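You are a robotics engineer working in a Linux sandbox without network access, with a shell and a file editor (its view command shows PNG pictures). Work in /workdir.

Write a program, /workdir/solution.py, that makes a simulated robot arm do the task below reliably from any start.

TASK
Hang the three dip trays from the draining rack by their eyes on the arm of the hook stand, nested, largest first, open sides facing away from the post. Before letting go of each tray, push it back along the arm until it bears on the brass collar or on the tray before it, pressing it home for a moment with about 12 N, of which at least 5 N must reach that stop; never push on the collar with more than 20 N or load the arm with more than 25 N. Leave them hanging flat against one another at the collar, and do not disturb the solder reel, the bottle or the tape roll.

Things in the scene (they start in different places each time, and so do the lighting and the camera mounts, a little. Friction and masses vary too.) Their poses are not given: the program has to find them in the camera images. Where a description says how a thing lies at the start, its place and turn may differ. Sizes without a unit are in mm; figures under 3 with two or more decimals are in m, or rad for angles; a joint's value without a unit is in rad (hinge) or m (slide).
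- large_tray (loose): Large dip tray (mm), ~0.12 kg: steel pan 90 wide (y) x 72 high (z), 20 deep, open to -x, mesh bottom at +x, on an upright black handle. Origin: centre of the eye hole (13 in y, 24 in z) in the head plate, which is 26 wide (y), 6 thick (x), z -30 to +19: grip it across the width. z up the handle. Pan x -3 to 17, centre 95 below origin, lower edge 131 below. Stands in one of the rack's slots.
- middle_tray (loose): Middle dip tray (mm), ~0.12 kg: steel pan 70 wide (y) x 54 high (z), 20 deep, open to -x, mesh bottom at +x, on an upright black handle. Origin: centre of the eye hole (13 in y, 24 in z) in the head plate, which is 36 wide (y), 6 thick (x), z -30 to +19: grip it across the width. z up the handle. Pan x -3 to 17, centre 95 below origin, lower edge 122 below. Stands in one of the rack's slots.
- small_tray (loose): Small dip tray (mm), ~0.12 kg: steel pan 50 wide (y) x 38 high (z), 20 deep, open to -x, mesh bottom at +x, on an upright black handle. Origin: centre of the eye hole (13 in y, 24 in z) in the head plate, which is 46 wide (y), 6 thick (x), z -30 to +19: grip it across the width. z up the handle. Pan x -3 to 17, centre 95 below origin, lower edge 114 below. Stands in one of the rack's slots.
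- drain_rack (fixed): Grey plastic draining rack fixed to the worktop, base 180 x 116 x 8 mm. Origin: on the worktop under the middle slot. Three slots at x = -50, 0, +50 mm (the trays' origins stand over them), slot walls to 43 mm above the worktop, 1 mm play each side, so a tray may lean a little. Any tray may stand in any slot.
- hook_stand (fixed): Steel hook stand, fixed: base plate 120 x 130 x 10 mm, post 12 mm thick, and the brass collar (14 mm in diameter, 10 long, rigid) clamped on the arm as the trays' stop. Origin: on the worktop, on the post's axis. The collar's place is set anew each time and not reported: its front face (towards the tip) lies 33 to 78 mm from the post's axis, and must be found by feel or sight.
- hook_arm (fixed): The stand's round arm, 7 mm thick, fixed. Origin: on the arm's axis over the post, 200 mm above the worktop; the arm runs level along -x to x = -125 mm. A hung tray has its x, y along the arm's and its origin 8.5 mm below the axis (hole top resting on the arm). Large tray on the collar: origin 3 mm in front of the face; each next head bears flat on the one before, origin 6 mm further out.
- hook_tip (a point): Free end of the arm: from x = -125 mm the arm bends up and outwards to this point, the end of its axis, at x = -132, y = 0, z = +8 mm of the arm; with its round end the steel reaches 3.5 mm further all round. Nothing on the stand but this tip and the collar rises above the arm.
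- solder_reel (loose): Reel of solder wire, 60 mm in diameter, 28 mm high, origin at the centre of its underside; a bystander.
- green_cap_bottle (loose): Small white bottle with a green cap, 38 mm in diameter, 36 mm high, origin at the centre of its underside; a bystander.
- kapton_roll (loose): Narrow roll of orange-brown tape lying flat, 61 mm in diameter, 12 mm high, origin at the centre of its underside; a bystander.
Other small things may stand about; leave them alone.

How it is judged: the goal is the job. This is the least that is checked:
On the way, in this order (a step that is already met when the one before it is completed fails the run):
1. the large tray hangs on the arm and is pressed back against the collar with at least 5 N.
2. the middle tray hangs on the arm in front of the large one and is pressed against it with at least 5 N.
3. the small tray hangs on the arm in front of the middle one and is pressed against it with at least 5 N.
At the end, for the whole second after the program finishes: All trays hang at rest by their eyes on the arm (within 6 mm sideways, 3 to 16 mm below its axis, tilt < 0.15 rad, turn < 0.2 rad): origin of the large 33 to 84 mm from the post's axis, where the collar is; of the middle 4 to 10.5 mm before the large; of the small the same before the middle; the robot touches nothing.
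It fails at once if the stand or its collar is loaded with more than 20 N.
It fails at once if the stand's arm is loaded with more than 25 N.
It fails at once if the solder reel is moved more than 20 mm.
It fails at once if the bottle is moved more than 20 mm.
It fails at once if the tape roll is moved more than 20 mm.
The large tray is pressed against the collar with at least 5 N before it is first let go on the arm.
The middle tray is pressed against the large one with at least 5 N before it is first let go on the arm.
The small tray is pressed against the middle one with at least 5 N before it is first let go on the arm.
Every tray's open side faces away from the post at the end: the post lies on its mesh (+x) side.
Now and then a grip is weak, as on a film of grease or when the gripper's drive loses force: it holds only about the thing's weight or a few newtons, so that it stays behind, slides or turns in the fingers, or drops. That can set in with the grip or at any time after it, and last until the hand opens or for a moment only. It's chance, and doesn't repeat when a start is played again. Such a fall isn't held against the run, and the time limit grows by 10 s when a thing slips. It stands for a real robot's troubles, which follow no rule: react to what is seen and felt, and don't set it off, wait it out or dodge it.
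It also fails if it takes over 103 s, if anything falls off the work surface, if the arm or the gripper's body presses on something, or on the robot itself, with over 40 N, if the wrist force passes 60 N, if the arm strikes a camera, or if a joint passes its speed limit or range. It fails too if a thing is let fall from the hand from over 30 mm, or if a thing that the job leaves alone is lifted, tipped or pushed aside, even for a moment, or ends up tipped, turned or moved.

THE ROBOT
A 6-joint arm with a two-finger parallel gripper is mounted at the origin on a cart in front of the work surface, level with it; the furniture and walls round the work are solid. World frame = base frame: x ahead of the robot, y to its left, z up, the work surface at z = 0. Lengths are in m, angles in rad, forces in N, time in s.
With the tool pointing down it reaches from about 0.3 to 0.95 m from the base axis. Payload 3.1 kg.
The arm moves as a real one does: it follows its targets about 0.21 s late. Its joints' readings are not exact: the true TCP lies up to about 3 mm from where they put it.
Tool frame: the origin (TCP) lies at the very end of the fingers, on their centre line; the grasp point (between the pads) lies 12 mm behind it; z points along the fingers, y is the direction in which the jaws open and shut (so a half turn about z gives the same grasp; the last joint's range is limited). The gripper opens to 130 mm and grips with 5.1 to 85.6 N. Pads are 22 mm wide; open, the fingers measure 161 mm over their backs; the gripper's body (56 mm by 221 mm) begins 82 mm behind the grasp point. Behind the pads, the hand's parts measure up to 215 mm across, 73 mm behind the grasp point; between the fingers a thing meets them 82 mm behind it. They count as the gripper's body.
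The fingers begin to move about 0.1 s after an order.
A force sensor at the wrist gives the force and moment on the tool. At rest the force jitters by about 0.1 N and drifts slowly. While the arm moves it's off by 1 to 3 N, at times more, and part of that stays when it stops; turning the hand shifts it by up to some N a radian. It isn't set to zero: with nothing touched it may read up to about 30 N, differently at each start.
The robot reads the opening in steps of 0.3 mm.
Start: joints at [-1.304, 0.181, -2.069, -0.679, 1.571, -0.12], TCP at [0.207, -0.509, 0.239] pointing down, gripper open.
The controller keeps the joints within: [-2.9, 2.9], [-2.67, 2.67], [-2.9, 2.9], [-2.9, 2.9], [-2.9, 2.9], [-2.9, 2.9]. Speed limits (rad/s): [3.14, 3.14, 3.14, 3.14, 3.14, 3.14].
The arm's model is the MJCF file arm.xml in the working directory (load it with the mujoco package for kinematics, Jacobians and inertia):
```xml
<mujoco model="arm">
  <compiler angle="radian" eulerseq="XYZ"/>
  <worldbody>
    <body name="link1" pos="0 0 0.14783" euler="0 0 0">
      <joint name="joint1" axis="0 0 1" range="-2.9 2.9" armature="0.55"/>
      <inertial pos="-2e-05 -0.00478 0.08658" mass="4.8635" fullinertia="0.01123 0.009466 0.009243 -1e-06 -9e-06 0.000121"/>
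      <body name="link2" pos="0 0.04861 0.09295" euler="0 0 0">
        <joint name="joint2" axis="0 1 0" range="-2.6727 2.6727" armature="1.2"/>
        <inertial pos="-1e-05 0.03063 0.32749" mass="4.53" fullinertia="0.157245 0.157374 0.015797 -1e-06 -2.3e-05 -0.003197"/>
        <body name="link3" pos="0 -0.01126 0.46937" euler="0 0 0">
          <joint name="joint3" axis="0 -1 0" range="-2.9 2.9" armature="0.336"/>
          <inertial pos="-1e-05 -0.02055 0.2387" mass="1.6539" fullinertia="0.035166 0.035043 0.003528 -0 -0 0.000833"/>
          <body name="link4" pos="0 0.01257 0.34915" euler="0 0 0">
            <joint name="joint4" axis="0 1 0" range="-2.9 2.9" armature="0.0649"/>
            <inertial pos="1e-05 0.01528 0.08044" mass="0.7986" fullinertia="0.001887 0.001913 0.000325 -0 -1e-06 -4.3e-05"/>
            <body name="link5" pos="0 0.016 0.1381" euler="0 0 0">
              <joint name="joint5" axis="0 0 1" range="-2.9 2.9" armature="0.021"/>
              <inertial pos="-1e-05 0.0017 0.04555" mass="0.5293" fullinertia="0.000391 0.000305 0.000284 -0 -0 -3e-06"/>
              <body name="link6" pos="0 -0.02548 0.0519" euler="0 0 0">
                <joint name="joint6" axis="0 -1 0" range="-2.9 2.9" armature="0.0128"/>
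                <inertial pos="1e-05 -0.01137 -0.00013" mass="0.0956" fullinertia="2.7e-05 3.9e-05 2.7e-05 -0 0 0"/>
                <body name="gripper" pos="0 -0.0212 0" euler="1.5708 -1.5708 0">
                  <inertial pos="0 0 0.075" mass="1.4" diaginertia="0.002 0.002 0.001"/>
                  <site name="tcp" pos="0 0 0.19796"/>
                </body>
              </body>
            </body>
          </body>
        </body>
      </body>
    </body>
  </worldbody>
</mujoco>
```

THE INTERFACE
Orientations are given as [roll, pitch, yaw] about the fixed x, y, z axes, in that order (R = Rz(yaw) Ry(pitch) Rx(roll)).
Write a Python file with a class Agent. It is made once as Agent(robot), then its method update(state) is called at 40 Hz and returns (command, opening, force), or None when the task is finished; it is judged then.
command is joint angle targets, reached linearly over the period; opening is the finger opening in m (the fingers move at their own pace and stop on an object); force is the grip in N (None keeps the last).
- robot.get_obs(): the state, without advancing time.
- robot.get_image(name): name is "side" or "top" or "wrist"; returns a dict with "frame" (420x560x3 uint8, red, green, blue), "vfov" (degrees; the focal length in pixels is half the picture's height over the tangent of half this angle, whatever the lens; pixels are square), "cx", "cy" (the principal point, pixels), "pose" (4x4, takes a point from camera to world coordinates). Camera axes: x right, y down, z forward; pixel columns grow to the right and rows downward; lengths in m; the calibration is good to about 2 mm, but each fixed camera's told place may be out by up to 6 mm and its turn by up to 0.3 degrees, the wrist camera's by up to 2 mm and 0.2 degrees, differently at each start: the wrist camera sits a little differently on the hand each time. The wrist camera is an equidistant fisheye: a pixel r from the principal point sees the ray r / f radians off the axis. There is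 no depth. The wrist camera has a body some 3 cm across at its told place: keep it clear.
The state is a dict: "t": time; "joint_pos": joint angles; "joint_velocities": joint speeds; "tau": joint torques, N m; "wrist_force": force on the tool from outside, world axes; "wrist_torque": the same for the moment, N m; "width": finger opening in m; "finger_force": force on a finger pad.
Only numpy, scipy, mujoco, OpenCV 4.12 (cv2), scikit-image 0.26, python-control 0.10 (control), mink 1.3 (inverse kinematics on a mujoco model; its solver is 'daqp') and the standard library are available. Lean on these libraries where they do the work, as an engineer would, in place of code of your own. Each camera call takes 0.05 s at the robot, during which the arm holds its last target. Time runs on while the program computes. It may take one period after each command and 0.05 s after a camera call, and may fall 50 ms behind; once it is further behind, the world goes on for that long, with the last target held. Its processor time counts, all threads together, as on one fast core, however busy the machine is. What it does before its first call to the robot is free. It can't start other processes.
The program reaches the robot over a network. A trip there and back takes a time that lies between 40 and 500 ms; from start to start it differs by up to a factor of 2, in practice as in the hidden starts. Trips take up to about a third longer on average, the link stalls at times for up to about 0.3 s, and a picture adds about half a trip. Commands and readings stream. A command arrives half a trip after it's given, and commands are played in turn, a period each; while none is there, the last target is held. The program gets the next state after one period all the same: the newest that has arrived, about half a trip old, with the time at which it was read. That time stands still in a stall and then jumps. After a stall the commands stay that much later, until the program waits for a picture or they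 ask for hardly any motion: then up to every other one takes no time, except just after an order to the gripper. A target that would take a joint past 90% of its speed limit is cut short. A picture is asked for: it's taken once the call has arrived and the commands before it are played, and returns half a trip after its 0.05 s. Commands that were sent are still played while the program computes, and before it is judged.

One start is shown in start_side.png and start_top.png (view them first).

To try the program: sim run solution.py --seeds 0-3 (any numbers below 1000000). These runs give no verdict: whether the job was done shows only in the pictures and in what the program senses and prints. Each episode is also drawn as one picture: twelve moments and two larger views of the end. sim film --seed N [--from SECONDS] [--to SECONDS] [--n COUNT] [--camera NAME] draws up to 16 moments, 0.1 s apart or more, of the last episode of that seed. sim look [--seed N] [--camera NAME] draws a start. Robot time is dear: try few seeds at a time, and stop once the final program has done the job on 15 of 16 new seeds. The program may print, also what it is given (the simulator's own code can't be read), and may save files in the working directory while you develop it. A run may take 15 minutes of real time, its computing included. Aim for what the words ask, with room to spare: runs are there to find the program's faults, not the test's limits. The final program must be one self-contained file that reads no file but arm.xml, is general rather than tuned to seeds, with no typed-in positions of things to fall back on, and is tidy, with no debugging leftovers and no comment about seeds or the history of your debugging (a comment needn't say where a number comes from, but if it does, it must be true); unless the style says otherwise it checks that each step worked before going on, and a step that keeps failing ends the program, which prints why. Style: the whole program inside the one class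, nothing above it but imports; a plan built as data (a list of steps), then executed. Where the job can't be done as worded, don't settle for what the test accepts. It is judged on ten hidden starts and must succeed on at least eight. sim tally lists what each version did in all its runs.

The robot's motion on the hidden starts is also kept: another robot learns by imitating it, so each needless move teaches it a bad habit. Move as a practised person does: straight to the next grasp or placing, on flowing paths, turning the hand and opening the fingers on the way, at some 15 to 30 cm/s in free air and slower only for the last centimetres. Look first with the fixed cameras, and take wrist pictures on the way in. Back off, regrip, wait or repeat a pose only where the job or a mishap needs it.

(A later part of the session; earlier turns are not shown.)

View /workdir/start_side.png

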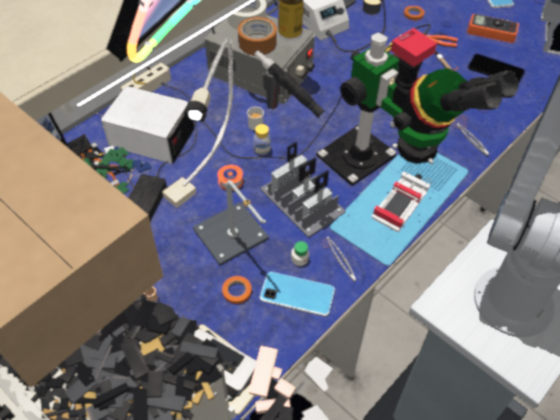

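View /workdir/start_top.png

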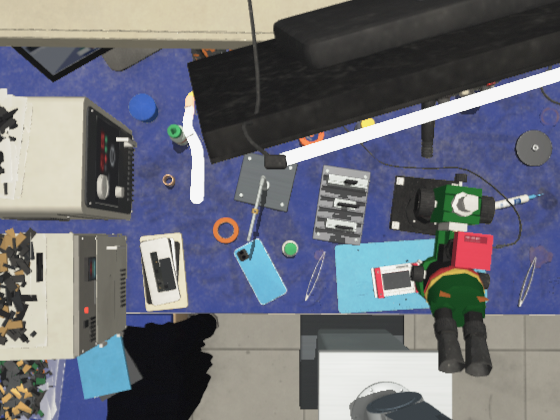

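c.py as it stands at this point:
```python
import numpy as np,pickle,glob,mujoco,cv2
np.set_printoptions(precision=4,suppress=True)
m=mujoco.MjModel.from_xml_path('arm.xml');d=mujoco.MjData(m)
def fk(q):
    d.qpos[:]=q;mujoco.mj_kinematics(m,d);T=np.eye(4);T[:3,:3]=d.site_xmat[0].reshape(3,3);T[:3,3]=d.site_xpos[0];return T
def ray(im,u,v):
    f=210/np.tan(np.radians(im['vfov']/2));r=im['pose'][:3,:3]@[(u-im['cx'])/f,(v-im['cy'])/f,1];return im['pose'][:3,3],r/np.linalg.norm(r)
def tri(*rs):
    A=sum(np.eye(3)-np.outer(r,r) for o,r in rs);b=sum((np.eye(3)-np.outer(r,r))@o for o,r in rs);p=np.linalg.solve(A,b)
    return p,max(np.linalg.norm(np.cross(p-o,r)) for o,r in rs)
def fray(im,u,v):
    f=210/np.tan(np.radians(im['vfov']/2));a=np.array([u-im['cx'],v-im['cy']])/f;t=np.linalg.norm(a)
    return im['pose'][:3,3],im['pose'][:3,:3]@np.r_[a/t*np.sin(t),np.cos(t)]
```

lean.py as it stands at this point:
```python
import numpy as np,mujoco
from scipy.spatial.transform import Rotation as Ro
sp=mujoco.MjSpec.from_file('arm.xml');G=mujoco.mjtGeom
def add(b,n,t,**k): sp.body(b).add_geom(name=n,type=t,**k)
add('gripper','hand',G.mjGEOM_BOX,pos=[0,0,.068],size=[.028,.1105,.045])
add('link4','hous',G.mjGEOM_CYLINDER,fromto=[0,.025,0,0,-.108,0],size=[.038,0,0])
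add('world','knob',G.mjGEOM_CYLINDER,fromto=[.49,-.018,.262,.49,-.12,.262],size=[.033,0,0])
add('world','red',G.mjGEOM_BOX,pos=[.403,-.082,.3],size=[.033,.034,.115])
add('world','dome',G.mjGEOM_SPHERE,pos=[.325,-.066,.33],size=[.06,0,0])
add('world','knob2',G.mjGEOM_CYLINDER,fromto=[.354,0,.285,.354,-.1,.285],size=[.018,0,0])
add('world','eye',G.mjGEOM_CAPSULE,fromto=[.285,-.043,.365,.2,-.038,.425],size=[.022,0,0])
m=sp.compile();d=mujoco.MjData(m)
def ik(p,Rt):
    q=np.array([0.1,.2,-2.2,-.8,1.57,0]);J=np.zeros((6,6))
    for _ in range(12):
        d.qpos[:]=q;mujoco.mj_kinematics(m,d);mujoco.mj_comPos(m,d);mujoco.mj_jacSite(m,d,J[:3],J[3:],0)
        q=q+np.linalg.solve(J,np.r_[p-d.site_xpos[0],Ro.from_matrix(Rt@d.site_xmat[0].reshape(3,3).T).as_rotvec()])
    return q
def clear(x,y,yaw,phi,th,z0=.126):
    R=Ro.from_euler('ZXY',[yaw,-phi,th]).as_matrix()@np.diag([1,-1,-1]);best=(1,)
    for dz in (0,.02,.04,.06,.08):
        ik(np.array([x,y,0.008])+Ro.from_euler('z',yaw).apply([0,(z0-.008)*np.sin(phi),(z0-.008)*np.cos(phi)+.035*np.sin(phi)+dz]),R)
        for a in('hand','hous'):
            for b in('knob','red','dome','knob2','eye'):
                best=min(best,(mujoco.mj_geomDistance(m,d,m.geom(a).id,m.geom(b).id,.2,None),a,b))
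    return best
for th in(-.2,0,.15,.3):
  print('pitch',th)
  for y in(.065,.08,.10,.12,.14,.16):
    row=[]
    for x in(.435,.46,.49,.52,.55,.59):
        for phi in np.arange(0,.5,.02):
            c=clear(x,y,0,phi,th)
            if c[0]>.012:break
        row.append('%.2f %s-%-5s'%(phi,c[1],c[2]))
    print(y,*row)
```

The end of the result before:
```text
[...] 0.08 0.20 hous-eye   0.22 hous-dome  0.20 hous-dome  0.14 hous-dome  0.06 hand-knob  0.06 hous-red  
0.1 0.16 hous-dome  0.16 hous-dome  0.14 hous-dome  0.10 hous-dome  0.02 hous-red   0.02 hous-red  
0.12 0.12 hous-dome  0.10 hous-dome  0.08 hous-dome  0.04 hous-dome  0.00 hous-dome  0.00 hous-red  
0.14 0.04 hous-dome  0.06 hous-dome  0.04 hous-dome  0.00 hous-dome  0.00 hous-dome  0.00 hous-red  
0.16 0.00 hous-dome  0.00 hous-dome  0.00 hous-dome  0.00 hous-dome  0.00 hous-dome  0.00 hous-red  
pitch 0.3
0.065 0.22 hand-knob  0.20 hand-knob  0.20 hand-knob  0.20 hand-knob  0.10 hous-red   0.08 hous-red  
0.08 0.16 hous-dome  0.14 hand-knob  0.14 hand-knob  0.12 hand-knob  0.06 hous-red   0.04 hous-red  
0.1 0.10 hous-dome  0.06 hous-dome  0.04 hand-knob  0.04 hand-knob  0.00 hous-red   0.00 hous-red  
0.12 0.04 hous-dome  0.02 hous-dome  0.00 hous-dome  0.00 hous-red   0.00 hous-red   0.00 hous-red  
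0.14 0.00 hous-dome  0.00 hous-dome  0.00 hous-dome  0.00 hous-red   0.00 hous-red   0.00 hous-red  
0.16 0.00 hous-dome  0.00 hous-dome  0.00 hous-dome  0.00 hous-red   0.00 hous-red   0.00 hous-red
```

```bash
cd /workdir; cat ex.py - > e3.py <<'E'
class Agent(Base):
    name='e3'
    def run(s):
        s.w=.13
        yield from s.go([.2,-.42,.52,-1.1,0],1.1)
        yield from s.go([.35,-.15,.52,-.5,0],1.)
        yield from s.go([.36,.22,.48,0,0],1.2)
        yield from s.go([.50,.24,.33,0,-1.],1.5)
        yield from s.wait(.3);s.pic()
        yield from s.go([.48,.42,.33,0,-1.],1.)
        yield from s.wait(.3);s.pic()
        yield from s.go([.48,.35,.42,0,-1.4],1.)
        yield from s.wait(.3);s.pic()
        yield from s.go([.48,.22,.44,0,-1.4],1.)
        yield from s.wait(.3);s.pic()
E
sim run e3.py --seeds 3
python - <<'E'
from c import *
log,ims=pickle.load(open('data/e3.pkl','rb'))
W=[cv2.resize(i['frame'][:320,:,::-1],None,fx=1.7,fy=1.7,interpolation=cv2.INTER_CUBIC) for i in ims]
cv2.imwrite('a.png',np.vstack([np.hstack(W[i*2:i*2+2]) for i in range(2)]))
E
```

View /workdir/a.png

```text
seed 3: ran (11.26 s)
  peaks (forces smoothed over 0.04 s; joint_speed as a share of its limit): {'wrist_N': 2.42, 'joint_speed': 0.89}
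seed 3 drawn, picture: /workdir/pics/film_19_3.png
1 run
```

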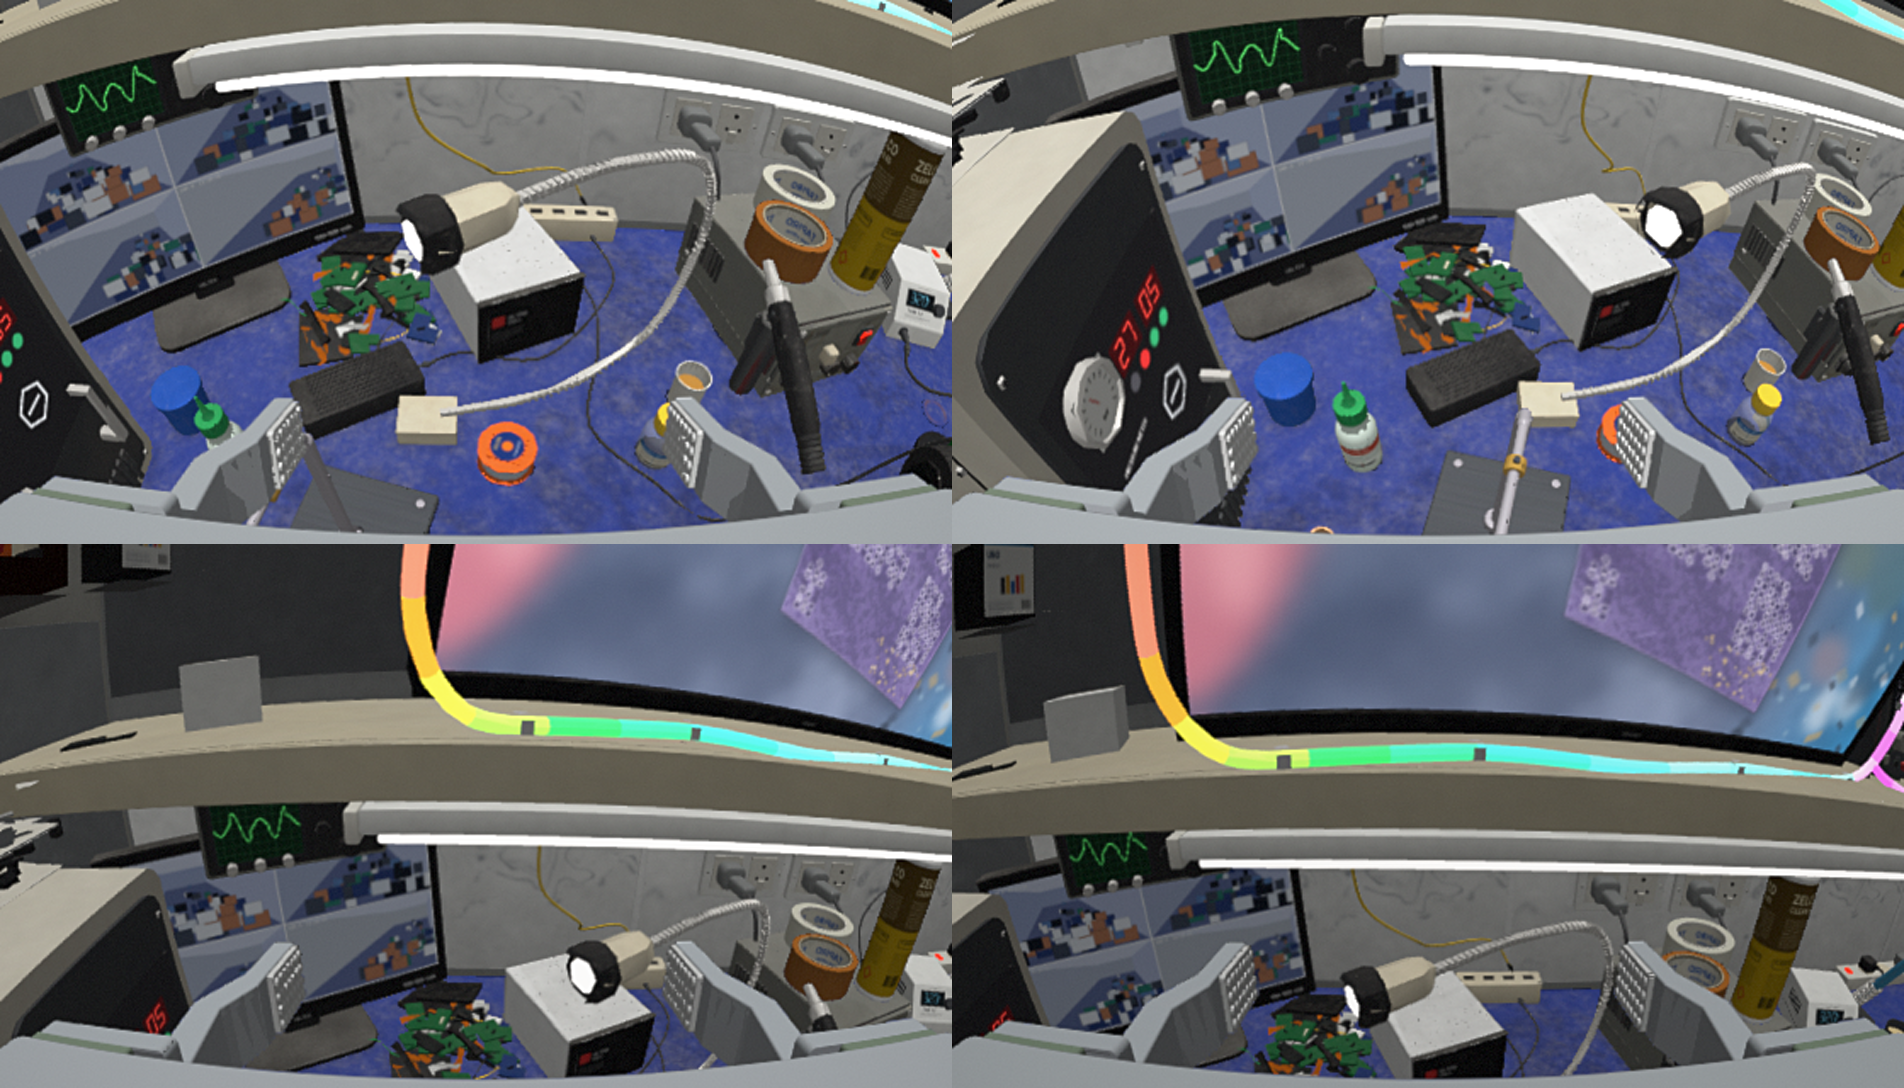

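```bash
cd /workdir; python - <<'E'
from c import *
log,ims=pickle.load(open('data/e3.pkl','rb'))
def V(u,v):
    i=int(u>=952)+2*int(v>=544);return fray(ims[i],(u%952)/1.7-.2,(v%544)/1.7-.2)
print('lamp',tri(V(412,238),V(1660,227),V(580,975),V(1352,1003)))
print('neck',tri(V(712,165),V(1812,172),V(763,908),V(1608,930)))
print('clip1',tri(V(528,728),V(1284,762)),'clip2',tri(V(696,734),V(1480,754)),tri(V(886,762),V(1741,770)))
print('y/or',tri(V(428,678),V(1184,722)),'or/pink',tri(V(412,598),V(1147,656)))
print('oven',tri(V(1130,113),V(150,870)))
E
```

```text
lamp (array([0.6396, 0.2789, 0.307 ]), np.float64(0.002502410997128812))
neck (array([0.7986, 0.0399, 0.2767]), np.float64(0.005036170781053797))
clip1 (array([0.6764, 0.3207, 0.4737]), np.float64(0.0008733711309932532)) clip2 (array([0.7235, 0.1854, 0.468 ]), np.float64(0.0008263777745825675)) (array([ 0.806 , -0.0882,  0.4494]), np.float64(0.0010492900356064445))
y/or (array([0.659 , 0.3834, 0.5079]), np.float64(0.0012085745964274584)) or/pink (array([0.6247, 0.3883, 0.5546]), np.float64(0.0009068790096166774))
oven (array([0.6279, 0.58  , 0.3938]), np.float64(0.0008046112657777781))
```

```bash
cd /workdir; python - <<'E'
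import re
src=open('lean.py').read().split('def clear')[0].replace("m=sp.compile()","""
add('gripper','cam',G.mjGEOM_SPHERE,pos=[.08,0,.019],size=[.022,0,0])
add('gripper','wrist',G.mjGEOM_CYLINDER,fromto=[0,0,.02,0,0,-.087],size=[.035,0,0])
add('world','lamp',G.mjGEOM_CAPSULE,fromto=[.648,.27,.309,.69,.21,.315],size=[.026,0,0])
add('world','mon',G.mjGEOM_CAPSULE,fromto=[.66,.38,.478,.806,-.09,.45],size=[.01,0,0])
add('world','mon2',G.mjGEOM_CAPSULE,fromto=[.675,.38,.485,.47,.37,.78],size=[.01,0,0])
m=sp.compile()""")
exec(src)
def dist(A,B): return min((mujoco.mj_geomDistance(m,d,m.geom(a).id,m.geom(b).id,.2,None),a,b) for a in A for b in B)
rg=np.random.default_rng(0);res=[]
for k in range(150):
    ry=rg.uniform(-.3,.3);sx=rg.choice([-.05,0,.05]);x=rg.uniform(.485,.545)+sx*np.cos(ry);y=rg.uniform(.075,.175)+sx*np.sin(ry)
    i=rg.integers(3);hw=[.045,.035,.025][i];z0=[.131,.122,.114][i]
    sy=rg.uniform(-.25,.25);s=rg.uniform(.033,.078)+.003+.006*i;hp=np.array([rg.uniform(.55,.62)-s*np.cos(sy),rg.uniform(.24,.40)-s*np.sin(sy),.2])
    best=None
    for th in(-.1,0,.1,.2,.3,.4):
        R=Ro.from_euler('ZY',[sy,th]).as_matrix()@np.diag([1,-1,-1]);ik(hp+R[:,2]*.012,R)
        c=dist(('hand','cam','wrist'),('lamp','mon','mon2'))
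        if c[0]<.01: continue
        for phi in np.arange(0,.5,.02):
            Rt=Ro.from_euler('ZX',[ry,-phi]);R=(Rt*Ro.from_euler('y',th)).as_matrix()@np.diag([1,-1,-1])
            p=np.array([x,y,.008])+Ro.from_euler('z',ry).apply([0,hw,0])+Rt.apply([0,-hw,z0+.007]);ok=True
            for dz in(-.07*phi,.03,.06):
                ik(p+R[:,2]*.012+[0,0,dz],R)
                if dist(('hand','hous'),('knob','red','dome','knob2','eye'))[0]<.01: ok=False;break
            if ok:break
        cost=phi+.15*abs(th)
        if best is None or cost<best[0]:best=(cost,th,phi)
    res.append(best[1:] if best else (9,9))
res=np.array(res);print(np.unique(res[:,0],return_counts=True));print(np.unique(res[:,1].round(2),return_counts=True))
E
```

```text
(array([-0.1,  0. ,  0.1,  0.2,  0.3,  0.4]), array([ 8, 65, 34, 22, 18,  3]))
(array([0.  , 0.02, 0.04, 0.06, 0.08, 0.1 , 0.12, 0.14, 0.16, 0.18, 0.2 ,
       0.22, 0.24, 0.28]), array([72, 11, 13,  6,  7, 10,  5,  5,  4,  6,  6,  2,  2,  1]))
```

```bash
cd /workdir; python -c "import mujoco;print(mujoco.__version__)"; cat > solution.py <<'E'
import itertools

import cv2
import mink
import mujoco
import numpy as np
from scipy.ndimage import map_coordinates, uniform_filter1d
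from scipy.optimize import least_squares
from scipy.spatial.transform import Rotation


class Agent:
    """Hangs three dip trays, nested, on the arm of a hook stand.

    Poses are 4x4 matrices. The hand frame is the tool frame turned over, so that the identity
    points the fingers down with the jaws along y. A pose vector is (x, y, z, yaw, roll, pitch).
    """

    DT = 1 / 40
    FLIP = np.diag([1.0, -1.0, -1.0, 1.0])

    # Tray: width of the head, width and height of the pan.
    TRAYS = {"large": (0.026, 0.090, 0.072), "middle": (0.036, 0.070, 0.054), "small": (0.046, 0.050, 0.038)}
    HEAD_THICKNESS, HEAD_BOTTOM, HEAD_TOP, PAN_CENTRE = 0.006, -0.030, 0.019, -0.095
    SLOTS, RACK_FLOOR = (-0.05, 0.0, 0.05), 0.008
    ARM_HEIGHT, ARM_RADIUS, ARM_BEND, ARM_TIP = 0.200, 0.0035, (-0.125, 0, 0), (-0.132, 0, 0.008)
    COLLAR_RANGE, HANG_DROP = (0.033, 0.078), 0.0085

    GRASP_HEIGHT, PAD_CENTRE, GRIP_FORCE = 0.007, 0.012, 60.0
    PRESS_FORCE = 12.0
    FAST, NEAR, ACCELERATION = 0.30, 0.08, 0.8
    MARGIN = 0.010
    MAX_TRIES = 3

    # Solids for clearance checks: (group, body, shape, ends or opposite corners, radius). The
    # "cell" group is the fixed bench equipment, surveyed with the cameras.
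    SOLIDS = (
        ("robot", "gripper", "box", (-0.028, -0.1105, 0.023, 0.028, 0.1105, 0.113), 0),     # hand body
        ("robot", "gripper", "capsule", (0.06, 0, 0.019, 0.08, 0, 0.019), 0.020),           # camera
        ("robot", "gripper", "cylinder", (0, 0, 0.02, 0, 0, -0.087), 0.035),                # wrist
        ("robot", "link4", "cylinder", (0, 0.025, 0, 0, -0.108, 0), 0.038),                 # joint 4 drive
        ("fingers", "gripper", "box", (-0.011, -0.06, 0.113, 0.011, 0.06, 0.198), 0),
        ("cell", "world", "cylinder", (0.49, -0.018, 0.262, 0.49, -0.16, 0.262), 0.033),    # microscope knobs
        ("cell", "world", "cylinder", (0.354, 0, 0.285, 0.354, -0.13, 0.285), 0.018),
        ("cell", "world", "capsule", (0.325, -0.066, 0.33, 0.34, -0.07, 0.22), 0.060),      # its head
        ("cell", "world", "box", (0.37, -0.13, 0, 0.53, -0.048, 0.415), 0),                 # its column
        ("cell", "world", "capsule", (0.285, -0.043, 0.365, 0.2, -0.038, 0.425), 0.022),    # its eyepieces
        ("cell", "world", "capsule", (0.28, -0.09, 0.365, 0.195, -0.089, 0.425), 0.022),
        ("cell", "world", "capsule", (0.648, 0.27, 0.309, 0.69, 0.21, 0.315), 0.026),       # lamp
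        ("cell", "world", "capsule", (0.66, 0.38, 0.478, 0.806, -0.09, 0.45), 0.010),       # monitor edges
        ("cell", "world", "capsule", (0.675, 0.38, 0.485, 0.47, 0.37, 0.78), 0.010),
        ("rack", "rack", "box", (-0.09, -0.058, 0, 0.09, 0.058, 0.043), 0),
        ("stand", "stand", "capsule", (0, 0, 0, 0, 0, -0.2), 0.006),
        ("stand", "stand", "capsule", (0, 0, 0.004, -0.132, 0, 0.004), 0.0075),
    )

    class Mishap(Exception):
        """A step did not work; `remedy` lists the steps to take before going on."""

        def __init__(self, reason, remedy=None):
            super().__init__(reason)
            self.remedy = remedy

    def __init__(self, robot):
        self.robot = robot
        self.build_model()
        self.state = robot.get_obs()
        self.joints = np.array(self.state["joint_pos"])
        self.target = self.hand_pose(self.joints)
        self.opening = self.state["width"]
        self.poses = {}       # believed poses of the rack, the stand (its arm's frame) and the trays
        self.lean = {}        # per tray: pitch and roll of the hand at the grasp
        self.hung = []
        self.held = None      # pose of the held tray in the hand
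        self.stop_x = None    # where along the arm the next tray's origin will come to bear

        self.plan = [("survey",), ("overview",)]
        for tray in self.TRAYS:
            self.plan += [(step, tray) for step in ("reach", "grasp", "carry", "thread", "press", "release")]
        self.plan += [("withdraw",)]
        self.runner = self.execute()

    def update(self, state):
        self.state = state
        try:
            next(self.runner)
        except StopIteration:
            return None
        return self.joints.copy(), self.opening, self.GRIP_FORCE

    def execute(self):
        while self.plan:
            step = self.plan.pop(0)
            try:
                yield from getattr(self, step[0])(*step[1:])
            except self.Mishap as mishap:
                print(f"{' '.join(step)}: {mishap}")
                return
        print("All three trays are hung.")

    # ------------------------------------------------------------------ steps

    def survey(self):
        """Find the rack and the stand with the fixed cameras."""
        top, side, wrist = (self.picture(name) for name in ("top", "side", "wrist"))
        self.mount = np.linalg.inv(self.hand_pose(self.robot.get_obs()["joint_pos"])) @ wrist["pose"]
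        rack_score, self.poses["rack"] = self.search_bench(top, [("grey", self.RACK_FLOOR, -0.09, 0.09, 0.058)])
        stand_score, stand = self.search_bench(
            side, [("grey", 0.010, -0.06, 0.06, 0.065), ("ridge", self.ARM_HEIGHT, -0.135, 0.004, self.ARM_RADIUS)])
        self.poses["stand"] = stand @ self.pose(z=self.ARM_HEIGHT)
        if min(rack_score, stand_score) < 0.4:
            raise self.Mishap("the fixed cameras do not show the rack and the stand")
        yield

    def overview(self):
        """On the way in, tell the trays apart and find the collar."""
        rack, stand = self.vector(self.poses["rack"]), self.vector(self.poses["stand"])
        view = self.pose(rack[0] - 0.045, max(0.19, 0.6 * rack[1] + 0.4 * stand[1]), 0.32, rack[3] / 2)
        yield from self.glide(self.route_over(view), self.FAST, 0.15, opening=0.09)
        image = self.picture("wrist")
        self.sort_trays(image)
        self.locate_stand(image)

    def reach(self, tray):
        """Go to just above the tray and measure its head."""
        self.lean[tray] = self.choose_lean(tray)
        opening = self.grasp_stroke(tray)[0][1]
        above = self.pose(z=0.045) @ self.grasp_stroke(tray)[0][0]
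        yield from self.glide(self.route_over(above), self.FAST, 0.06, opening=opening)
        found, quality = self.fit(self.picture("wrist"), self.poses[tray], self.head_outline(tray),
                                  sigma=(0.005, 0.005, 0, 0.02, 0, 0.01), span=(0.006, 0.006, 0, 0, 0, 0))
        if quality < 0.5:
            raise self.Mishap("the tray is not where it was")
        self.poses[tray] = found

    def grasp(self, tray):
        """Go down round the head and close on it."""
        stroke = self.grasp_stroke(tray)
        yield from self.glide([stroke[0][0]], self.NEAR, limit=10)
        yield from self.wait(0.1)
        for pose, opening in stroke:
            self.command(pose)
            self.opening = opening
            yield
        yield from self.wait(0.1)
        self.opening = 0.0
        yield from self.wait(1.5, lambda: self.holds(tray))
        if not self.holds(tray):
            raise self.Mishap("the fingers did not close on the head")
        self.held = np.linalg.inv(self.grasp_offset(self.lean[tray][0]))

    def carry(self, tray):
        """Lift the tray out, bring it before the tip and measure both in one picture."""
        goal = self.on_arm(-0.158, 0.006)
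        yield from self.glide(self.route_out(tray, goal), self.FAST, 0.04)
        yield from self.wait(0.15)
        image = self.picture("wrist")
        hand = image["pose"] @ np.linalg.inv(self.mount)
        found, quality = self.fit(image, hand @ self.held, self.head_outline(tray),
                                  sigma=(0.0006, 0.003, 0.003, 0, 0, 0.05), span=(0, 0.004, 0.012, 0, 0, 0.15))
        if quality < 0.5:
            raise self.Mishap("the tray is not seen in the hand")
        self.held = np.linalg.inv(hand) @ found
        if not self.hung:
            found, quality = self.fit(image, self.poses["stand"], self.arm_outline,
                                      sigma=(0.005, 0.005, 0, 0.03, 0, 0), span=(0.007, 0.007, 0, 0.03, 0, 0))
            if quality < 0.4:
                raise self.Mishap("the stand's arm is not seen")
            self.poses["stand"] = found

    def thread(self, tray):
        """Pass the eye over the upturned tip and slide it up to just before its stop."""
        short = 0.003 if self.hung else 0.005
        way = [(-0.145, 0.006), (-0.134, 0.006), (-0.127, 0.0035), (-0.116, -0.0055), (self.stop_x - short, -0.0065)]
        yield from self.glide([self.on_arm(*point) for point in way], (0.05, 0.025, 0.025, 0.03, 0.07), 0.004, limit=6)

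    def press(self, tray):
        """Let the eye down on the arm and press the head home."""
        yield from self.wait(0.5)
        zero = yield from self.mean_force(6)
        axes = self.poses["stand"][:3, :3]
        seated, pressed = False, 0
        for _ in range(int(10 / self.DT)):
            back, side, up = axes.T @ (self.state["wrist_force"] - zero) * (-1, 1, 1)
            seated = seated or up > 1.2
            velocity = np.array([0.002 if back < 2 else 0.00012 * (self.PRESS_FORCE - back), 0.0001 * side,
                                 0.00015 * (up - 1.5) if seated else -0.002 * (back < 2)])
            self.command(self.pose(*(axes @ velocity * self.DT)) @ self.target)
            yield
            pressed += back > self.PRESS_FORCE - 2
            if pressed > 20:
                break
        else:
            raise self.Mishap("the head did not come to bear")
        self.poses[tray] = self.hand_pose(self.state["joint_pos"]) @ self.held
        self.stop_x = (np.linalg.inv(self.poses["stand"]) @ self.poses[tray])[0, 3] - self.HEAD_THICKNESS

    def release(self, tray):
        """Open the fingers and take them up off the head."""
        self.opening = self.TRAYS[tray][0] + 0.02
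        yield from self.wait(1.5, lambda: self.state["width"] > self.opening - 0.012)
        self.held = None
        self.hung.append(tray)

    def withdraw(self):
        yield from self.glide([self.pose(x=-0.03, z=0.06) @ self.target], 0.15)
        yield from self.wait(0.3)
        self.picture("wrist")

    # ------------------------------------------------------------------ grasps and routes

    def standing_height(self, tray):
        return self.RACK_FLOOR - self.PAN_CENTRE + self.TRAYS[tray][2] / 2

    def grasp_offset(self, pitch):
        """The hand's pose in the frame of the tray that it holds."""
        return self.pose(z=self.GRASP_HEIGHT, pitch=pitch) @ self.pose(z=-self.PAD_CENTRE)

    def on_arm(self, x, z):
        """The hand pose that puts the held tray's origin at (x, z) of the arm."""
        return self.poses["stand"] @ self.pose(x=x, z=z) @ np.linalg.inv(self.held)

    def tipped(self, tray, roll):
        """The standing tray's pose once tipped towards +y about the edge of its pan."""
        _, width, height = self.TRAYS[tray]
        edge = self.pose(y=width / 2, z=self.PAN_CENTRE - height / 2)
        return self.poses[tray] @ edge @ self.pose(roll=-roll) @ np.linalg.inv(edge)

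    def grasp_stroke(self, tray, lean=None, count=None):
        """Hand poses and openings for closing. A rolled hand rises as it closes, so that one pad
        keeps its place on the head's corner and tips the tray into line."""
        pitch, roll = lean or self.lean[tray]
        width = self.TRAYS[tray][0]
        final = self.tipped(tray, roll)
        corner = (0, -width / 2, self.HEAD_TOP, 1)
        stroke = []
        for share in np.linspace(0, 1, count or 8 + int(80 * roll)):
            _, y, z, _ = np.linalg.inv(final) @ self.tipped(tray, share * roll) @ corner
            hand = final @ self.pose(z=z - self.HEAD_TOP) @ self.grasp_offset(pitch)
            stroke.append((hand, min(0.13, -2 * y + 0.02 * (1 - share))))
        return stroke

    def choose_lean(self, tray):
        """The least pitch and roll that keep the robot off the bench equipment, at the rack and,
        since the pitch stays with the tray, at the stand."""
        stop = self.poses["stand"] @ self.pose(x=self.stop_x, z=-self.HANG_DROP)
        room = {pitch: self.clearance(stop @ self.grasp_offset(pitch)) for pitch in np.arange(-2, 5) / 10}
        pitches = [pitch for pitch in room if room[pitch] >= min(self.MARGIN, max(room.values()))]
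        leans = sorted(itertools.product(pitches, np.arange(0, 0.34, 0.03)), key=lambda v: v[1] + 0.15 * abs(v[0]))
        for lean in leans:
            low = self.grasp_stroke(tray, lean, 1)[0][0]
            if all(self.clearance(self.pose(z=z) @ low) >= self.MARGIN for z in (0, 0.04, 0.08)):
                return lean
        raise self.Mishap("no grasp clears the bench equipment")

    def route_over(self, goal):
        """The lowest clear way for the empty hand to the goal."""
        start, end = self.vector(self.target), self.vector(goal)
        lead = [self.pose(z=0.035) @ self.target] if self.hung else []
        routes = [lead + [goal]]
        for height in np.arange(max(start[2], end[2]) + 0.035, 0.52, 0.03):
            vias = [start + share * (end - start) for share in (0.35, 0.85)]
            routes.append(lead + [self.pose(v[0], v[1], height, *v[3:]) for v in vias] + [goal])
        return self.first_clear(routes, 0.15, None)

    def route_out(self, tray, goal):
        """The shortest clear way for the held tray out of its slot and on to the goal."""
        routes = []
        for lift, aside, back in itertools.product((0.065, 0.1, 0.135, 0.17), (0.03, 0.06, 0.09), (0, 0.03)):
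            up = self.pose(z=lift) @ self.target
            route = [up, self.pose(*self.poses["rack"][:3, 1] * aside) @ up]
            route += [self.pose(*self.poses["stand"][:3, 0] * -back) @ goal] if back else []
            routes.append(route + [goal])
        routes.sort(key=lambda r: np.linalg.norm(np.diff([p[:3, 3] for p in [self.target] + r], axis=0), axis=1).sum())
        return self.first_clear(routes, 0.04, tray)

    def first_clear(self, routes, radius, tray):
        """The first route with the full margin beyond its way out from the start."""
        for route in routes:
            path, _ = self.round_corners(route, radius)
            along = np.r_[0, np.cumsum(np.linalg.norm(np.diff(path[:, :3], axis=0), axis=1))]
            samples = path[np.searchsorted(along, np.arange(0.06 if tray else 0.045, along[-1], 0.015))]
            if all(self.clearance(self.pose(*v), True, tray) >= self.MARGIN * 0.8 for v in samples):
                return route
        raise self.Mishap("no clear route")

    # ------------------------------------------------------------------ robot model

    def build_model(self):
        spec = mujoco.MjSpec.from_file("arm.xml")
        solids = list(self.SOLIDS)
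        for tray, (head, width, height) in self.TRAYS.items():
            top, bottom = self.PAN_CENTRE + height / 2, self.PAN_CENTRE - height / 2
            solids += [(tray, tray, "box", (-0.003, -head / 2, top, 0.003, head / 2, self.HEAD_TOP), 0),
                       (tray, tray, "box", (-0.003, -width / 2, bottom, 0.017, width / 2, top), 0)]
        for name in ("rack", "stand", *self.TRAYS):
            spec.worldbody.add_body(name=name, mocap=True)
        for number, (_, body, shape, ends, radius) in enumerate(solids):
            a, b = np.reshape(ends, (2, 3))
            form = dict(pos=(a + b) / 2, size=(b - a) / 2) if shape == "box" else dict(fromto=ends, size=(radius, 0, 0))
            spec.body(body).add_geom(name=str(number), type=getattr(mujoco.mjtGeom, "mjGEOM_" + shape.upper()), **form)
        self.model = spec.compile()
        self.groups = {}
        for number, solid in enumerate(solids):
            self.groups.setdefault(solid[0], []).append(self.model.geom(str(number)).id)
        self.config = mink.Configuration(self.model)
        self.task = mink.FrameTask("tcp", "site", position_cost=1.0, orientation_cost=0.3)
        self.limits = [mink.ConfigurationLimit(self.model)]

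    def hand_pose(self, joints):
        self.config.update(np.asarray(joints))
        return self.config.get_transform_frame_to_world("tcp", "site").as_matrix() @ self.FLIP

    def solve(self, hand, joints):
        """Joint angles for a hand pose, starting from the given ones."""
        self.config.update(joints)
        self.task.set_target(mink.SE3.from_matrix(hand @ self.FLIP))
        for _ in range(12):
            step = mink.solve_ik(self.config, [self.task], 1.0, "daqp", damping=1e-6, limits=self.limits)
            self.config.integrate_inplace(step * min(1, 0.4 / (np.abs(step).max() + 1e-9)), 1.0)
            if np.abs(step).max() < 0.01:
                break
        return self.config.q

    def clearance(self, hand, things=False, tray=None):
        """Least distance (up to 30 mm) from the robot to the bench equipment; with `things`, also
        from the fingers or the held tray to everything else."""
        poses = {**self.poses, tray: hand @ self.held} if tray else self.poses
        for name, pose in poses.items():
            index = self.model.body(name).mocapid[0]
            self.config.data.mocap_pos[index] = pose[:3, 3]
            mujoco.mju_mat2Quat(self.config.data.mocap_quat[index], pose[:3, :3].flatten())
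        self.solve(hand, self.joints)
        pairs = [("robot", "cell")]
        if things:
            pairs += [(tray or "fingers", name) for name in ("cell", *poses) if name != tray]
        return min(mujoco.mj_geomDistance(self.model, self.config.data, a, b, 0.03, None)
                   for mover, other in pairs for a in self.groups[mover] for b in self.groups[other])

    # ------------------------------------------------------------------ motion and feel

    @staticmethod
    def pose(x=0.0, y=0.0, z=0.0, yaw=0.0, roll=0.0, pitch=0.0):
        matrix = np.eye(4)
        matrix[:3, :3] = Rotation.from_euler("ZXY", (yaw, roll, pitch)).as_matrix()
        matrix[:3, 3] = x, y, z
        return matrix

    @staticmethod
    def vector(pose):
        return np.r_[pose[:3, 3], Rotation.from_matrix(pose[:3, :3]).as_euler("ZXY")]

    def command(self, hand):
        self.target = hand
        self.joints = self.solve(hand, self.joints)

    def round_corners(self, route, radius):
        """Dense pose vectors from the present target along the route, and the leg each lies on."""
        points = np.array([self.vector(pose) for pose in [self.target, *route]])
        share = np.linspace(0, 1, 25)[1:, None]
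        path, legs = [points[:1]], [0]
        for leg, (a, b) in enumerate(zip(points, points[1:])):
            start = path[-1][-1]
            if leg == len(route) - 1:
                path.append(start + share * (b - start))
                legs += [leg] * len(share)
            else:
                enter, leave = (b + (p - b) * min(0.5, radius / (np.linalg.norm((p - b)[:3]) + 1e-9))
                                for p in (a, points[leg + 2]))
                path += [start + share * (enter - start), b + (1 - share) ** 2 * (enter - b) + share ** 2 * (leave - b)]
                legs += [leg] * 2 * len(share)
        return np.vstack(path), np.array(legs)

    def glide(self, route, speed, radius=0.0, opening=None, limit=15.0):
        """Follow a route in one flowing move; `speed` is one value or one per leg. The fingers
        take the given opening on the way. A force beyond `limit` stops the move."""
        path, legs = self.round_corners(route, radius)
        steps = np.diff(path, axis=0) * (1, 1, 1, 0.2, 0.2, 0.2)
        keep = np.r_[True, np.linalg.norm(steps, axis=1) > 1e-7]
        path, legs, steps = path[keep], legs[keep], steps[keep[1:]]
        if len(path) < 3:
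            return
        lengths = np.linalg.norm(steps, axis=1)
        bend = np.linalg.norm(np.diff(steps / lengths[:, None], axis=0), axis=1) / np.minimum(lengths[1:], lengths[:-1])
        speeds = np.minimum(np.broadcast_to(speed, len(route))[legs],
                            np.r_[0, np.sqrt(1.5 * self.ACCELERATION / (bend + 1e-9)), 0])
        along = np.r_[0, np.cumsum(lengths)]
        speeds = np.sqrt((speeds ** 2 + 2 * self.ACCELERATION * np.abs(along[:, None] - along)).min(axis=1))
        times = np.r_[0, np.cumsum(2 * lengths / (speeds[1:] + speeds[:-1]))]
        ticks = np.arange(-self.DT, times[-1] + 3 * self.DT, self.DT)
        samples = np.column_stack([np.interp(ticks, times, column) for column in path.T])
        zero, strained = np.array(self.state["wrist_force"]), 0
        for tick, sample in zip(ticks, uniform_filter1d(samples, 5, axis=0, mode="nearest")):
            self.command(self.pose(*sample))
            if opening is not None and tick > 0.4 * times[-1]:
                self.opening = opening
            yield
            strained = strained + 1 if np.linalg.norm(self.state["wrist_force"] - zero) > limit else 0
            if strained >= 3:
                self.command(self.hand_pose(self.state["joint_pos"]))
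                raise self.Mishap("something is in the way")

    def wait(self, seconds, until=lambda: False):
        for _ in range(round(seconds / self.DT)):
            if until():
                return
            yield

    def mean_force(self, count):
        readings = []
        for _ in range(count):
            yield
            readings.append(self.state["wrist_force"])
        return np.mean(readings, axis=0)

    def holds(self, tray):
        return abs(self.state["width"] - self.TRAYS[tray][0]) < 0.003 and self.state["finger_force"] > 0.5 * self.GRIP_FORCE

    # ------------------------------------------------------------------ vision

    def picture(self, name):
        return {**self.robot.get_image(name), "fisheye": name == "wrist"}

    @staticmethod
    def project(image, points):
        local = (points - image["pose"][:3, 3]) @ image["pose"][:3, :3]
        focal = len(image["frame"]) / 2 / np.tan(np.radians(image["vfov"]) / 2)
        radial = np.hypot(local[..., 0], local[..., 1]) + 1e-12
        scale = np.arctan2(radial, local[..., 2]) / radial if image["fisheye"] else 1 / local[..., 2]
        return local[..., :2] * focal * scale[..., None] + (image["cx"], image["cy"])

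    @staticmethod
    def feature(image, name):
        """A map of the picture that is high on one kind of surface."""
        if name not in image:
            red, green, blue = cv2.split(image["frame"].astype(np.float32))
            high, low = np.maximum(np.maximum(red, green), blue), np.minimum(np.minimum(red, green), blue)
            image[name] = {
                "grey": lambda: np.clip((0.36 - (high - low) / (high + 5)) / 0.14, 0, 1) * np.clip((high - 35) / 15, 0, 1),
                "ridge": lambda: np.clip(cv2.morphologyEx(red, cv2.MORPH_TOPHAT, np.ones((7, 7))) / 60, 0, 1),
                "black": lambda: np.clip((70 - high) / 45, 0, 1),
                "steel": lambda: np.clip((red - 0.6 * blue + 15) / 70, 0, 1),
                "brass": lambda: np.clip((np.minimum(green, 2 * red - green) - blue) / (0.35 * high + 5), 0, 1),
            }[name]()
        return image[name]

    def search_bench(self, image, layers):
        """Best (score, pose) on the bench for level rectangles (feature, z, x0, x1, half width)."""
        cell, rim = 0.004, 0.012
        x, y = np.mgrid[0.25:0.8:cell, -0.15:0.6:cell]
        u, v = np.mgrid[-39:40, -39:40] * cell
        planes = [cv2.remap(self.feature(image, name), self.project(image, np.dstack([x, y, 0 * x + z])).astype(np.float32),
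                            None, cv2.INTER_LINEAR) for name, z, *_ in layers]
        best = (-np.inf, None)
        for yaw in np.arange(-0.6, 0.61, 0.03):
            along, across = u * np.cos(yaw) + v * np.sin(yaw), v * np.cos(yaw) - u * np.sin(yaw)
            score = 0
            for plane, (_, _, x0, x1, half) in zip(planes, layers):
                out = np.maximum(np.maximum(x0 - along, along - x1), np.abs(across) - half)
                cover = np.clip(0.5 - out / cell, 0, 1)
                inner, outer = cover * (out > -2 * rim), (1 - cover) * (out < rim)
                kernel = (inner / inner.sum() - outer / outer.sum()).astype(np.float32)
                score = score + cv2.filter2D(plane, -1, kernel, borderType=cv2.BORDER_CONSTANT) / len(layers)
            peak = np.unravel_index(score.argmax(), score.shape)
            if score[peak] > best[0]:
                best = (score[peak], self.pose(x[peak], y[peak], 0, yaw))
        return best

    @staticmethod
    def edge(a, b, outward, eye, spacing):
        """Rows (point, normal) along an edge; the normals are square to the line of sight."""
        a, b = np.asarray(a, float), np.asarray(b, float)
        count = max(2, round(np.linalg.norm(b - a) / spacing))
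        points = a + ((np.arange(count) + 0.5) / count)[:, None] * (b - a)
        normal = np.cross(b - a, eye - a)
        normal *= np.sign(normal @ outward) / np.linalg.norm(normal)
        return np.hstack([points, np.tile(normal, (count, 1))])

    def box_outline(self, low, high, eye, spacing):
        ends, rows = np.array([low, high], float), []
        for axis, i, j in itertools.product(range(3), (0, 1), (0, 1)):
            p, q = (axis + 1) % 3, (axis + 2) % 3
            corners, outward = ends.copy(), np.zeros(3)
            corners[:, p], corners[:, q] = ends[i, p], ends[j, q]
            outward[[p, q]] = 2 * i - 1, 2 * j - 1
            facing = (eye - corners[0]) * outward
            if facing[p] * facing[q] < 0:
                rows.append(self.edge(*corners, outward, eye, spacing))
        return np.vstack(rows)

    def rod_outline(self, a, b, radius, eye, spacing):
        normal = np.cross(np.subtract(b, a), eye - a)
        normal *= radius / np.linalg.norm(normal)
        return np.vstack([self.edge(a + side, b + side, side, eye, spacing) for side in (normal, -normal)])

    def head_outline(self, tray):
        half, thick = self.TRAYS[tray][0] / 2, self.HEAD_THICKNESS / 2
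        return lambda eye: [("black", self.box_outline((-thick, -half, self.HEAD_BOTTOM), (thick, half, self.HEAD_TOP), eye, 0.002))]

    def collar_outline(self, eye, face=0.0):
        across = np.cross((1, 0, 0), eye)
        across *= 0.006 / np.linalg.norm(across)
        up = np.cross(across, (1, 0, 0))
        rows = [self.rod_outline((face, 0, 0), (face + 0.01, 0, 0), 0.007, eye, 0.0015)]
        for x, sign in ((face, -1), (face + 0.01, 1)):
            middle = (x, 0, 0) + up * (1.0 if sign * (eye[0] - x) < 0 else 0.3)
            rows.append(self.edge(middle - across / 2, middle + across / 2, (sign, 0, 0), eye, 0.0007))
        return [("brass", np.vstack(rows))]

    def arm_outline(self, eye):
        """The free length of the arm and the collar."""
        face = self.stop_x + self.HEAD_THICKNESS / 2
        return [("steel", self.rod_outline((face - 0.004, 0, 0), self.ARM_BEND, self.ARM_RADIUS, eye, 0.002)),
                *self.collar_outline(eye, face)]

    def stand_outline(self, eye):
        rods = (((0, 0, 0), self.ARM_BEND, self.ARM_RADIUS), (self.ARM_BEND, self.ARM_TIP, self.ARM_RADIUS),
                ((0, 0, -0.02), (0, 0, -0.12), 0.006))
        return [("steel", np.vstack([self.rod_outline(*rod, eye, 0.005) for rod in rods])),
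                ("steel", self.box_outline((-0.06, -0.065, -0.2), (0.06, 0.065, -0.19), eye, 0.012))]

    def sample(self, image, name, pixels):
        return map_coordinates(self.feature(image, name), [pixels[..., 1], pixels[..., 0]], order=1, mode="nearest")

    def contrast(self, image, pose, outline, offsets):
        """For each offset of the pose, the mean step of the features across the outline."""
        moved = np.tile(np.eye(4), (len(offsets), 1, 1))
        moved[:, :3, :3] = Rotation.from_euler("ZXY", offsets[:, 3:]).as_matrix()
        moved[:, :3, 3] = offsets[:, :3]
        moved = pose @ moved
        eye = (np.linalg.inv(pose) @ image["pose"])[:3, 3]
        reach = 0.0045 * np.linalg.norm(eye)
        steps = []
        for name, rows in outline(eye):
            inside, outside = (self.sample(image, name, self.project(
                image, (rows[:, :3] + side * rows[:, 3:]) @ moved[:, :3, :3].transpose(0, 2, 1) + moved[:, None, :3, 3]))
                for side in (-reach, reach))
            steps.append(inside - outside)
        return np.hstack(steps).mean(axis=1)

    @staticmethod
    def grid(span):
        ticks = [np.linspace(-s, s, 1 + 2 * int(np.ceil(s / step))) for s, step in zip(span, (0.0015,) * 3 + (0.03, 0.05, 0.05))]
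        return np.array(list(itertools.product(*ticks)))

    def fit(self, image, pose, outline, sigma, span):
        """Fit an outline to the picture's edges: a grid search over `span`, then robust least squares
        with the prior `sigma` (0 fixes a coordinate). Returns the pose and the share of edges found."""
        offsets = self.grid(span)
        offset = offsets[self.contrast(image, pose, outline, offsets).argmax()]
        sigma = np.array(sigma)
        free = sigma > 0
        parts = outline((np.linalg.inv(pose @ self.pose(*offset)) @ image["pose"])[:3, 3])
        rows = np.vstack([part for _, part in parts])
        names = np.concatenate([[name] * len(part) for name, part in parts])

        def pixels(values, outward=0.0):
            offset[free] = values * sigma[free]
            moved = pose @ self.pose(*offset)
            return self.project(image, (rows[:, :3] + outward * rows[:, 3:]) @ moved[:3, :3].T + moved[:3, 3])

        values = offset[free] / sigma[free]
        reach = np.arange(-4, 4.01, 0.25)
        for spread in (2.0, 1.2):
            start = pixels(values)
            normals = pixels(values, 0.0005) - start
            normals /= np.linalg.norm(normals, axis=1, keepdims=True)
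            profiles = np.zeros((len(rows), len(reach)))
            for name in set(names):
                profiles[names == name] = self.sample(image, name, (start[:, None] + reach[:, None] * normals[:, None])[names == name])
            fall = np.maximum(-np.gradient(profiles, axis=1), 0)
            peak = reach[(fall * np.exp(-0.5 * (reach / spread) ** 2)).argmax(axis=1)]
            fall *= np.abs(reach - peak[:, None]) <= 1.25
            shift, clear = fall @ reach / (fall.sum(axis=1) + 1e-9), fall.sum(axis=1) > 0.15

            def misfit(values):
                return (((pixels(values) - start) * normals).sum(axis=1) - shift)[clear]

            def residuals(values):
                error = misfit(values) / 0.7
                return np.r_[0.7 * np.sign(error) * np.sqrt(np.log1p(error ** 2)), values]

            values = least_squares(residuals, values, diff_step=None, max_nfev=8).x
        quality = (np.abs(misfit(values)) < 1).sum() / len(rows)
        return pose @ self.pose(*offset), quality

    def sort_trays(self, image):
        """Find which tray stands in which slot, and where its head is."""
        offsets = self.grid((0.018, 0.018, 0, 0, 0, 0))
        nominal = {(tray, slot): self.poses["rack"] @ self.pose(x=slot, z=self.standing_height(tray))
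                   for tray in self.TRAYS for slot in self.SLOTS}
        side = round(len(offsets) ** 0.5)
        scores = {key: cv2.dilate(self.contrast(image, pose, self.head_outline(key[0]), offsets).reshape(side, side), np.ones((3, 3))).ravel()
                  for key, pose in nominal.items()}
        totals = {order: sum(scores[key] for key in zip(self.TRAYS, order)) for order in itertools.permutations(self.SLOTS)}
        order = max(totals, key=lambda o: totals[o].max())
        shift = self.pose(*offsets[totals[order].argmax()])
        self.poses["rack"] = self.poses["rack"] @ shift
        for key in zip(self.TRAYS, order):
            self.poses[key[0]], quality = self.fit(image, nominal[key] @ shift, self.head_outline(key[0]),
                                                   sigma=(0.005, 0.005, 0, 0, 0, 0), span=(0.0045, 0.003, 0, 0, 0, 0))
            if quality < 0.4:
                raise self.Mishap(f"the {key[0]} tray is not seen in the rack")

    def locate_stand(self, image):
        stand, quality = self.fit(image, self.poses["stand"], self.stand_outline,
                                  sigma=(0.02, 0.02, 0.004, 0.05, 0, 0), span=(0.018, 0.018, 0, 0.03, 0, 0))
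        stand[2, 3] = self.ARM_HEIGHT
        self.poses["stand"] = stand
        collar, seen = self.fit(image, stand @ self.pose(x=-np.mean(self.COLLAR_RANGE)), self.collar_outline,
                                sigma=(0.03, 0.002, 0, 0, 0, 0), span=(np.ptp(self.COLLAR_RANGE) / 2 + 0.004, 0.003, 0, 0, 0, 0))
        if min(quality, seen) < 0.4:
            raise self.Mishap("the stand and its collar are not seen")
        self.stop_x = (np.linalg.inv(stand) @ collar)[0, 3] - self.HEAD_THICKNESS / 2
E
cat > devtail.py <<'E'

import pickle, zlib, time
np.set_printoptions(precision=4,suppress=True,linewidth=160)
_A=Agent
class Agent(_A):
    def __init__(s,robot):
        s.log=[];s.ims=[];s.fits=[];s.cur=None;s.key=None
        for n in [p for p in dir(_A) if p in STEPS]:
            def w(*a,_f=getattr(s,n),_n=n):
                s.cur=_n;print('%.1f'%s.state['t'],_n,*a,{'grasp':lambda:np.array(s.lean.get(a[0])),'press':lambda:round(s.stop_x,4)}.get(_n,lambda:'')());yield from _f(*a)
            setattr(s,n,w)
        super().__init__(robot)
    def picture(s,n):
        im=super().picture(n);s.ims.append(dict(im,cur=s.cur,t=s.state['t']))
        if s.key is None:s.key=zlib.crc32(im['pose'].tobytes());print('KEY',s.key)
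        return im
    def fit(s,image,pose,outline,sigma,span,**k):
        t=time.process_time();f,q=super().fit(image,pose,outline,sigma,span,**k);v=s.vector(np.linalg.inv(pose)@f)
        print('     fit q=%.2f d(mm)'%q,(v[:3]*1e3).round(1),v[3:].round(3),'%.0fms'%(1e3*(time.process_time()-t)))
        s.fits.append((len(s.ims)-1,pose,f,outline((np.linalg.inv(f)@image['pose'])[:3,3]),q));return f,q
    def save(s): pickle.dump(dict(log=s.log,ims=s.ims,fits=s.fits,poses=s.poses),open('/workdir/data/r_%d.pkl'%s.key,'wb'))
    def update(s,st):
        t=time.process_time()
        try:r=super().update(st)
        except BaseException: s.save();raise
        t=time.process_time()-t
        if t>.12:print('     cpu %.2f'%t,s.cur)
        s.log.append(dict(st,target=s.target.copy(),opening=s.opening,cur=s.cur,stand=s.poses.get('stand'),held=s.held))
        if r is None or len(s.log)%400==0:s.save()
        return r
STEPS='survey overview reach grasp carry thread press release withdraw put_back unthread regrip recover find pick_up'.split()
E
cat > go.sh <<'E'
#!/bin/bash
cat solution.py devtail.py $2 > dev.py; sim run dev.py --seeds $1 | tee run.log
python - <<'P'
import re,os
for b in re.split(r'(?m)^(?=seed \d+:)',open('run.log').read()):
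    m=re.match(r'seed (\d+):',b);k=re.search(r'KEY (\d+)',b)
    if m and k and os.path.exists(f'data/r_{k[1]}.pkl'): os.replace(f'data/r_{k[1]}.pkl',f'data/run{m[1]}.pkl')
P
E
chmod +x go.sh
cat > off.py <<'E'
import pickle,numpy as np,time,cv2
from solution import Agent
np.set_printoptions(precision=4,suppress=True,linewidth=160)
D=pickle.load(open('data/s3.pkl','rb'));log,ims=pickle.load(open('data/e1.pkl','rb'));W=pickle.load(open('data/s0.pkl','rb'))
class R:
    def get_obs(s):return D['obs']
    def get_image(s,n):return D.get(n,ims[3])
a=Agent(R());t=time.time();list(a.survey());print(time.time()-t,[a.vector(p) for p in a.poses.values()])
t=time.time();r=a.route_over(a.pose(.44,.19,.32));print(time.time()-t,[a.vector(p) for p in r]);print(len(list(a.glide(r,.3,.15)))/40)
im=a.picture('wrist');t=time.time();a.sort_trays(im);a.locate_stand(im);print(time.time()-t,{k:a.vector(p) for k,p in a.poses.items()},a.stop_x)
for tr in a.TRAYS:
    t=time.time();print(a.choose_lean(tr),time.time()-t)
E
python off.py
```

```text
3.10.0
0.2366044521331787 [array([0.486, 0.078, 0.   , 0.06 , 0.   , 0.   ]), array([ 0.59 ,  0.354,  0.2  , -0.24 ,  0.   ,  0.   ])]
0.052783966064453125 [array([ 0.2886, -0.2629,  0.445 , -0.7695,  0.0013,  0.0068]), array([ 0.4051,  0.0855,  0.445 , -0.1776,  0.0003,  0.0016]), array([ 0.44,  0.19,  0.32, -0.  ,  0.  ,  0.  ])]
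3.4
0.18281197547912598 {'rack': array([0.4783, 0.0805, 0.    , 0.06  , 0.    , 0.    ]), 'stand': array([ 0.5957,  0.3551,  0.2   , -0.2682,  0.    ,  0.    ]), 'large': array([0.4802, 0.0836, 0.139 , 0.06  , 0.    , 0.    ]), 'middle': array([0.5291, 0.0773, 0.13  , 0.06  , 0.    , 0.    ]), 'small': array([0.4272, 0.081 , 0.122 , 0.06  , 0.    , 0.    ])} -0.06421028799999984
(np.float64(0.3), np.float64(0.09)) 0.02257251739501953
(np.float64(0.4), np.float64(0.06)) 0.01762557029724121
(np.float64(0.4), np.float64(0.15)) 0.03465151786804199
```

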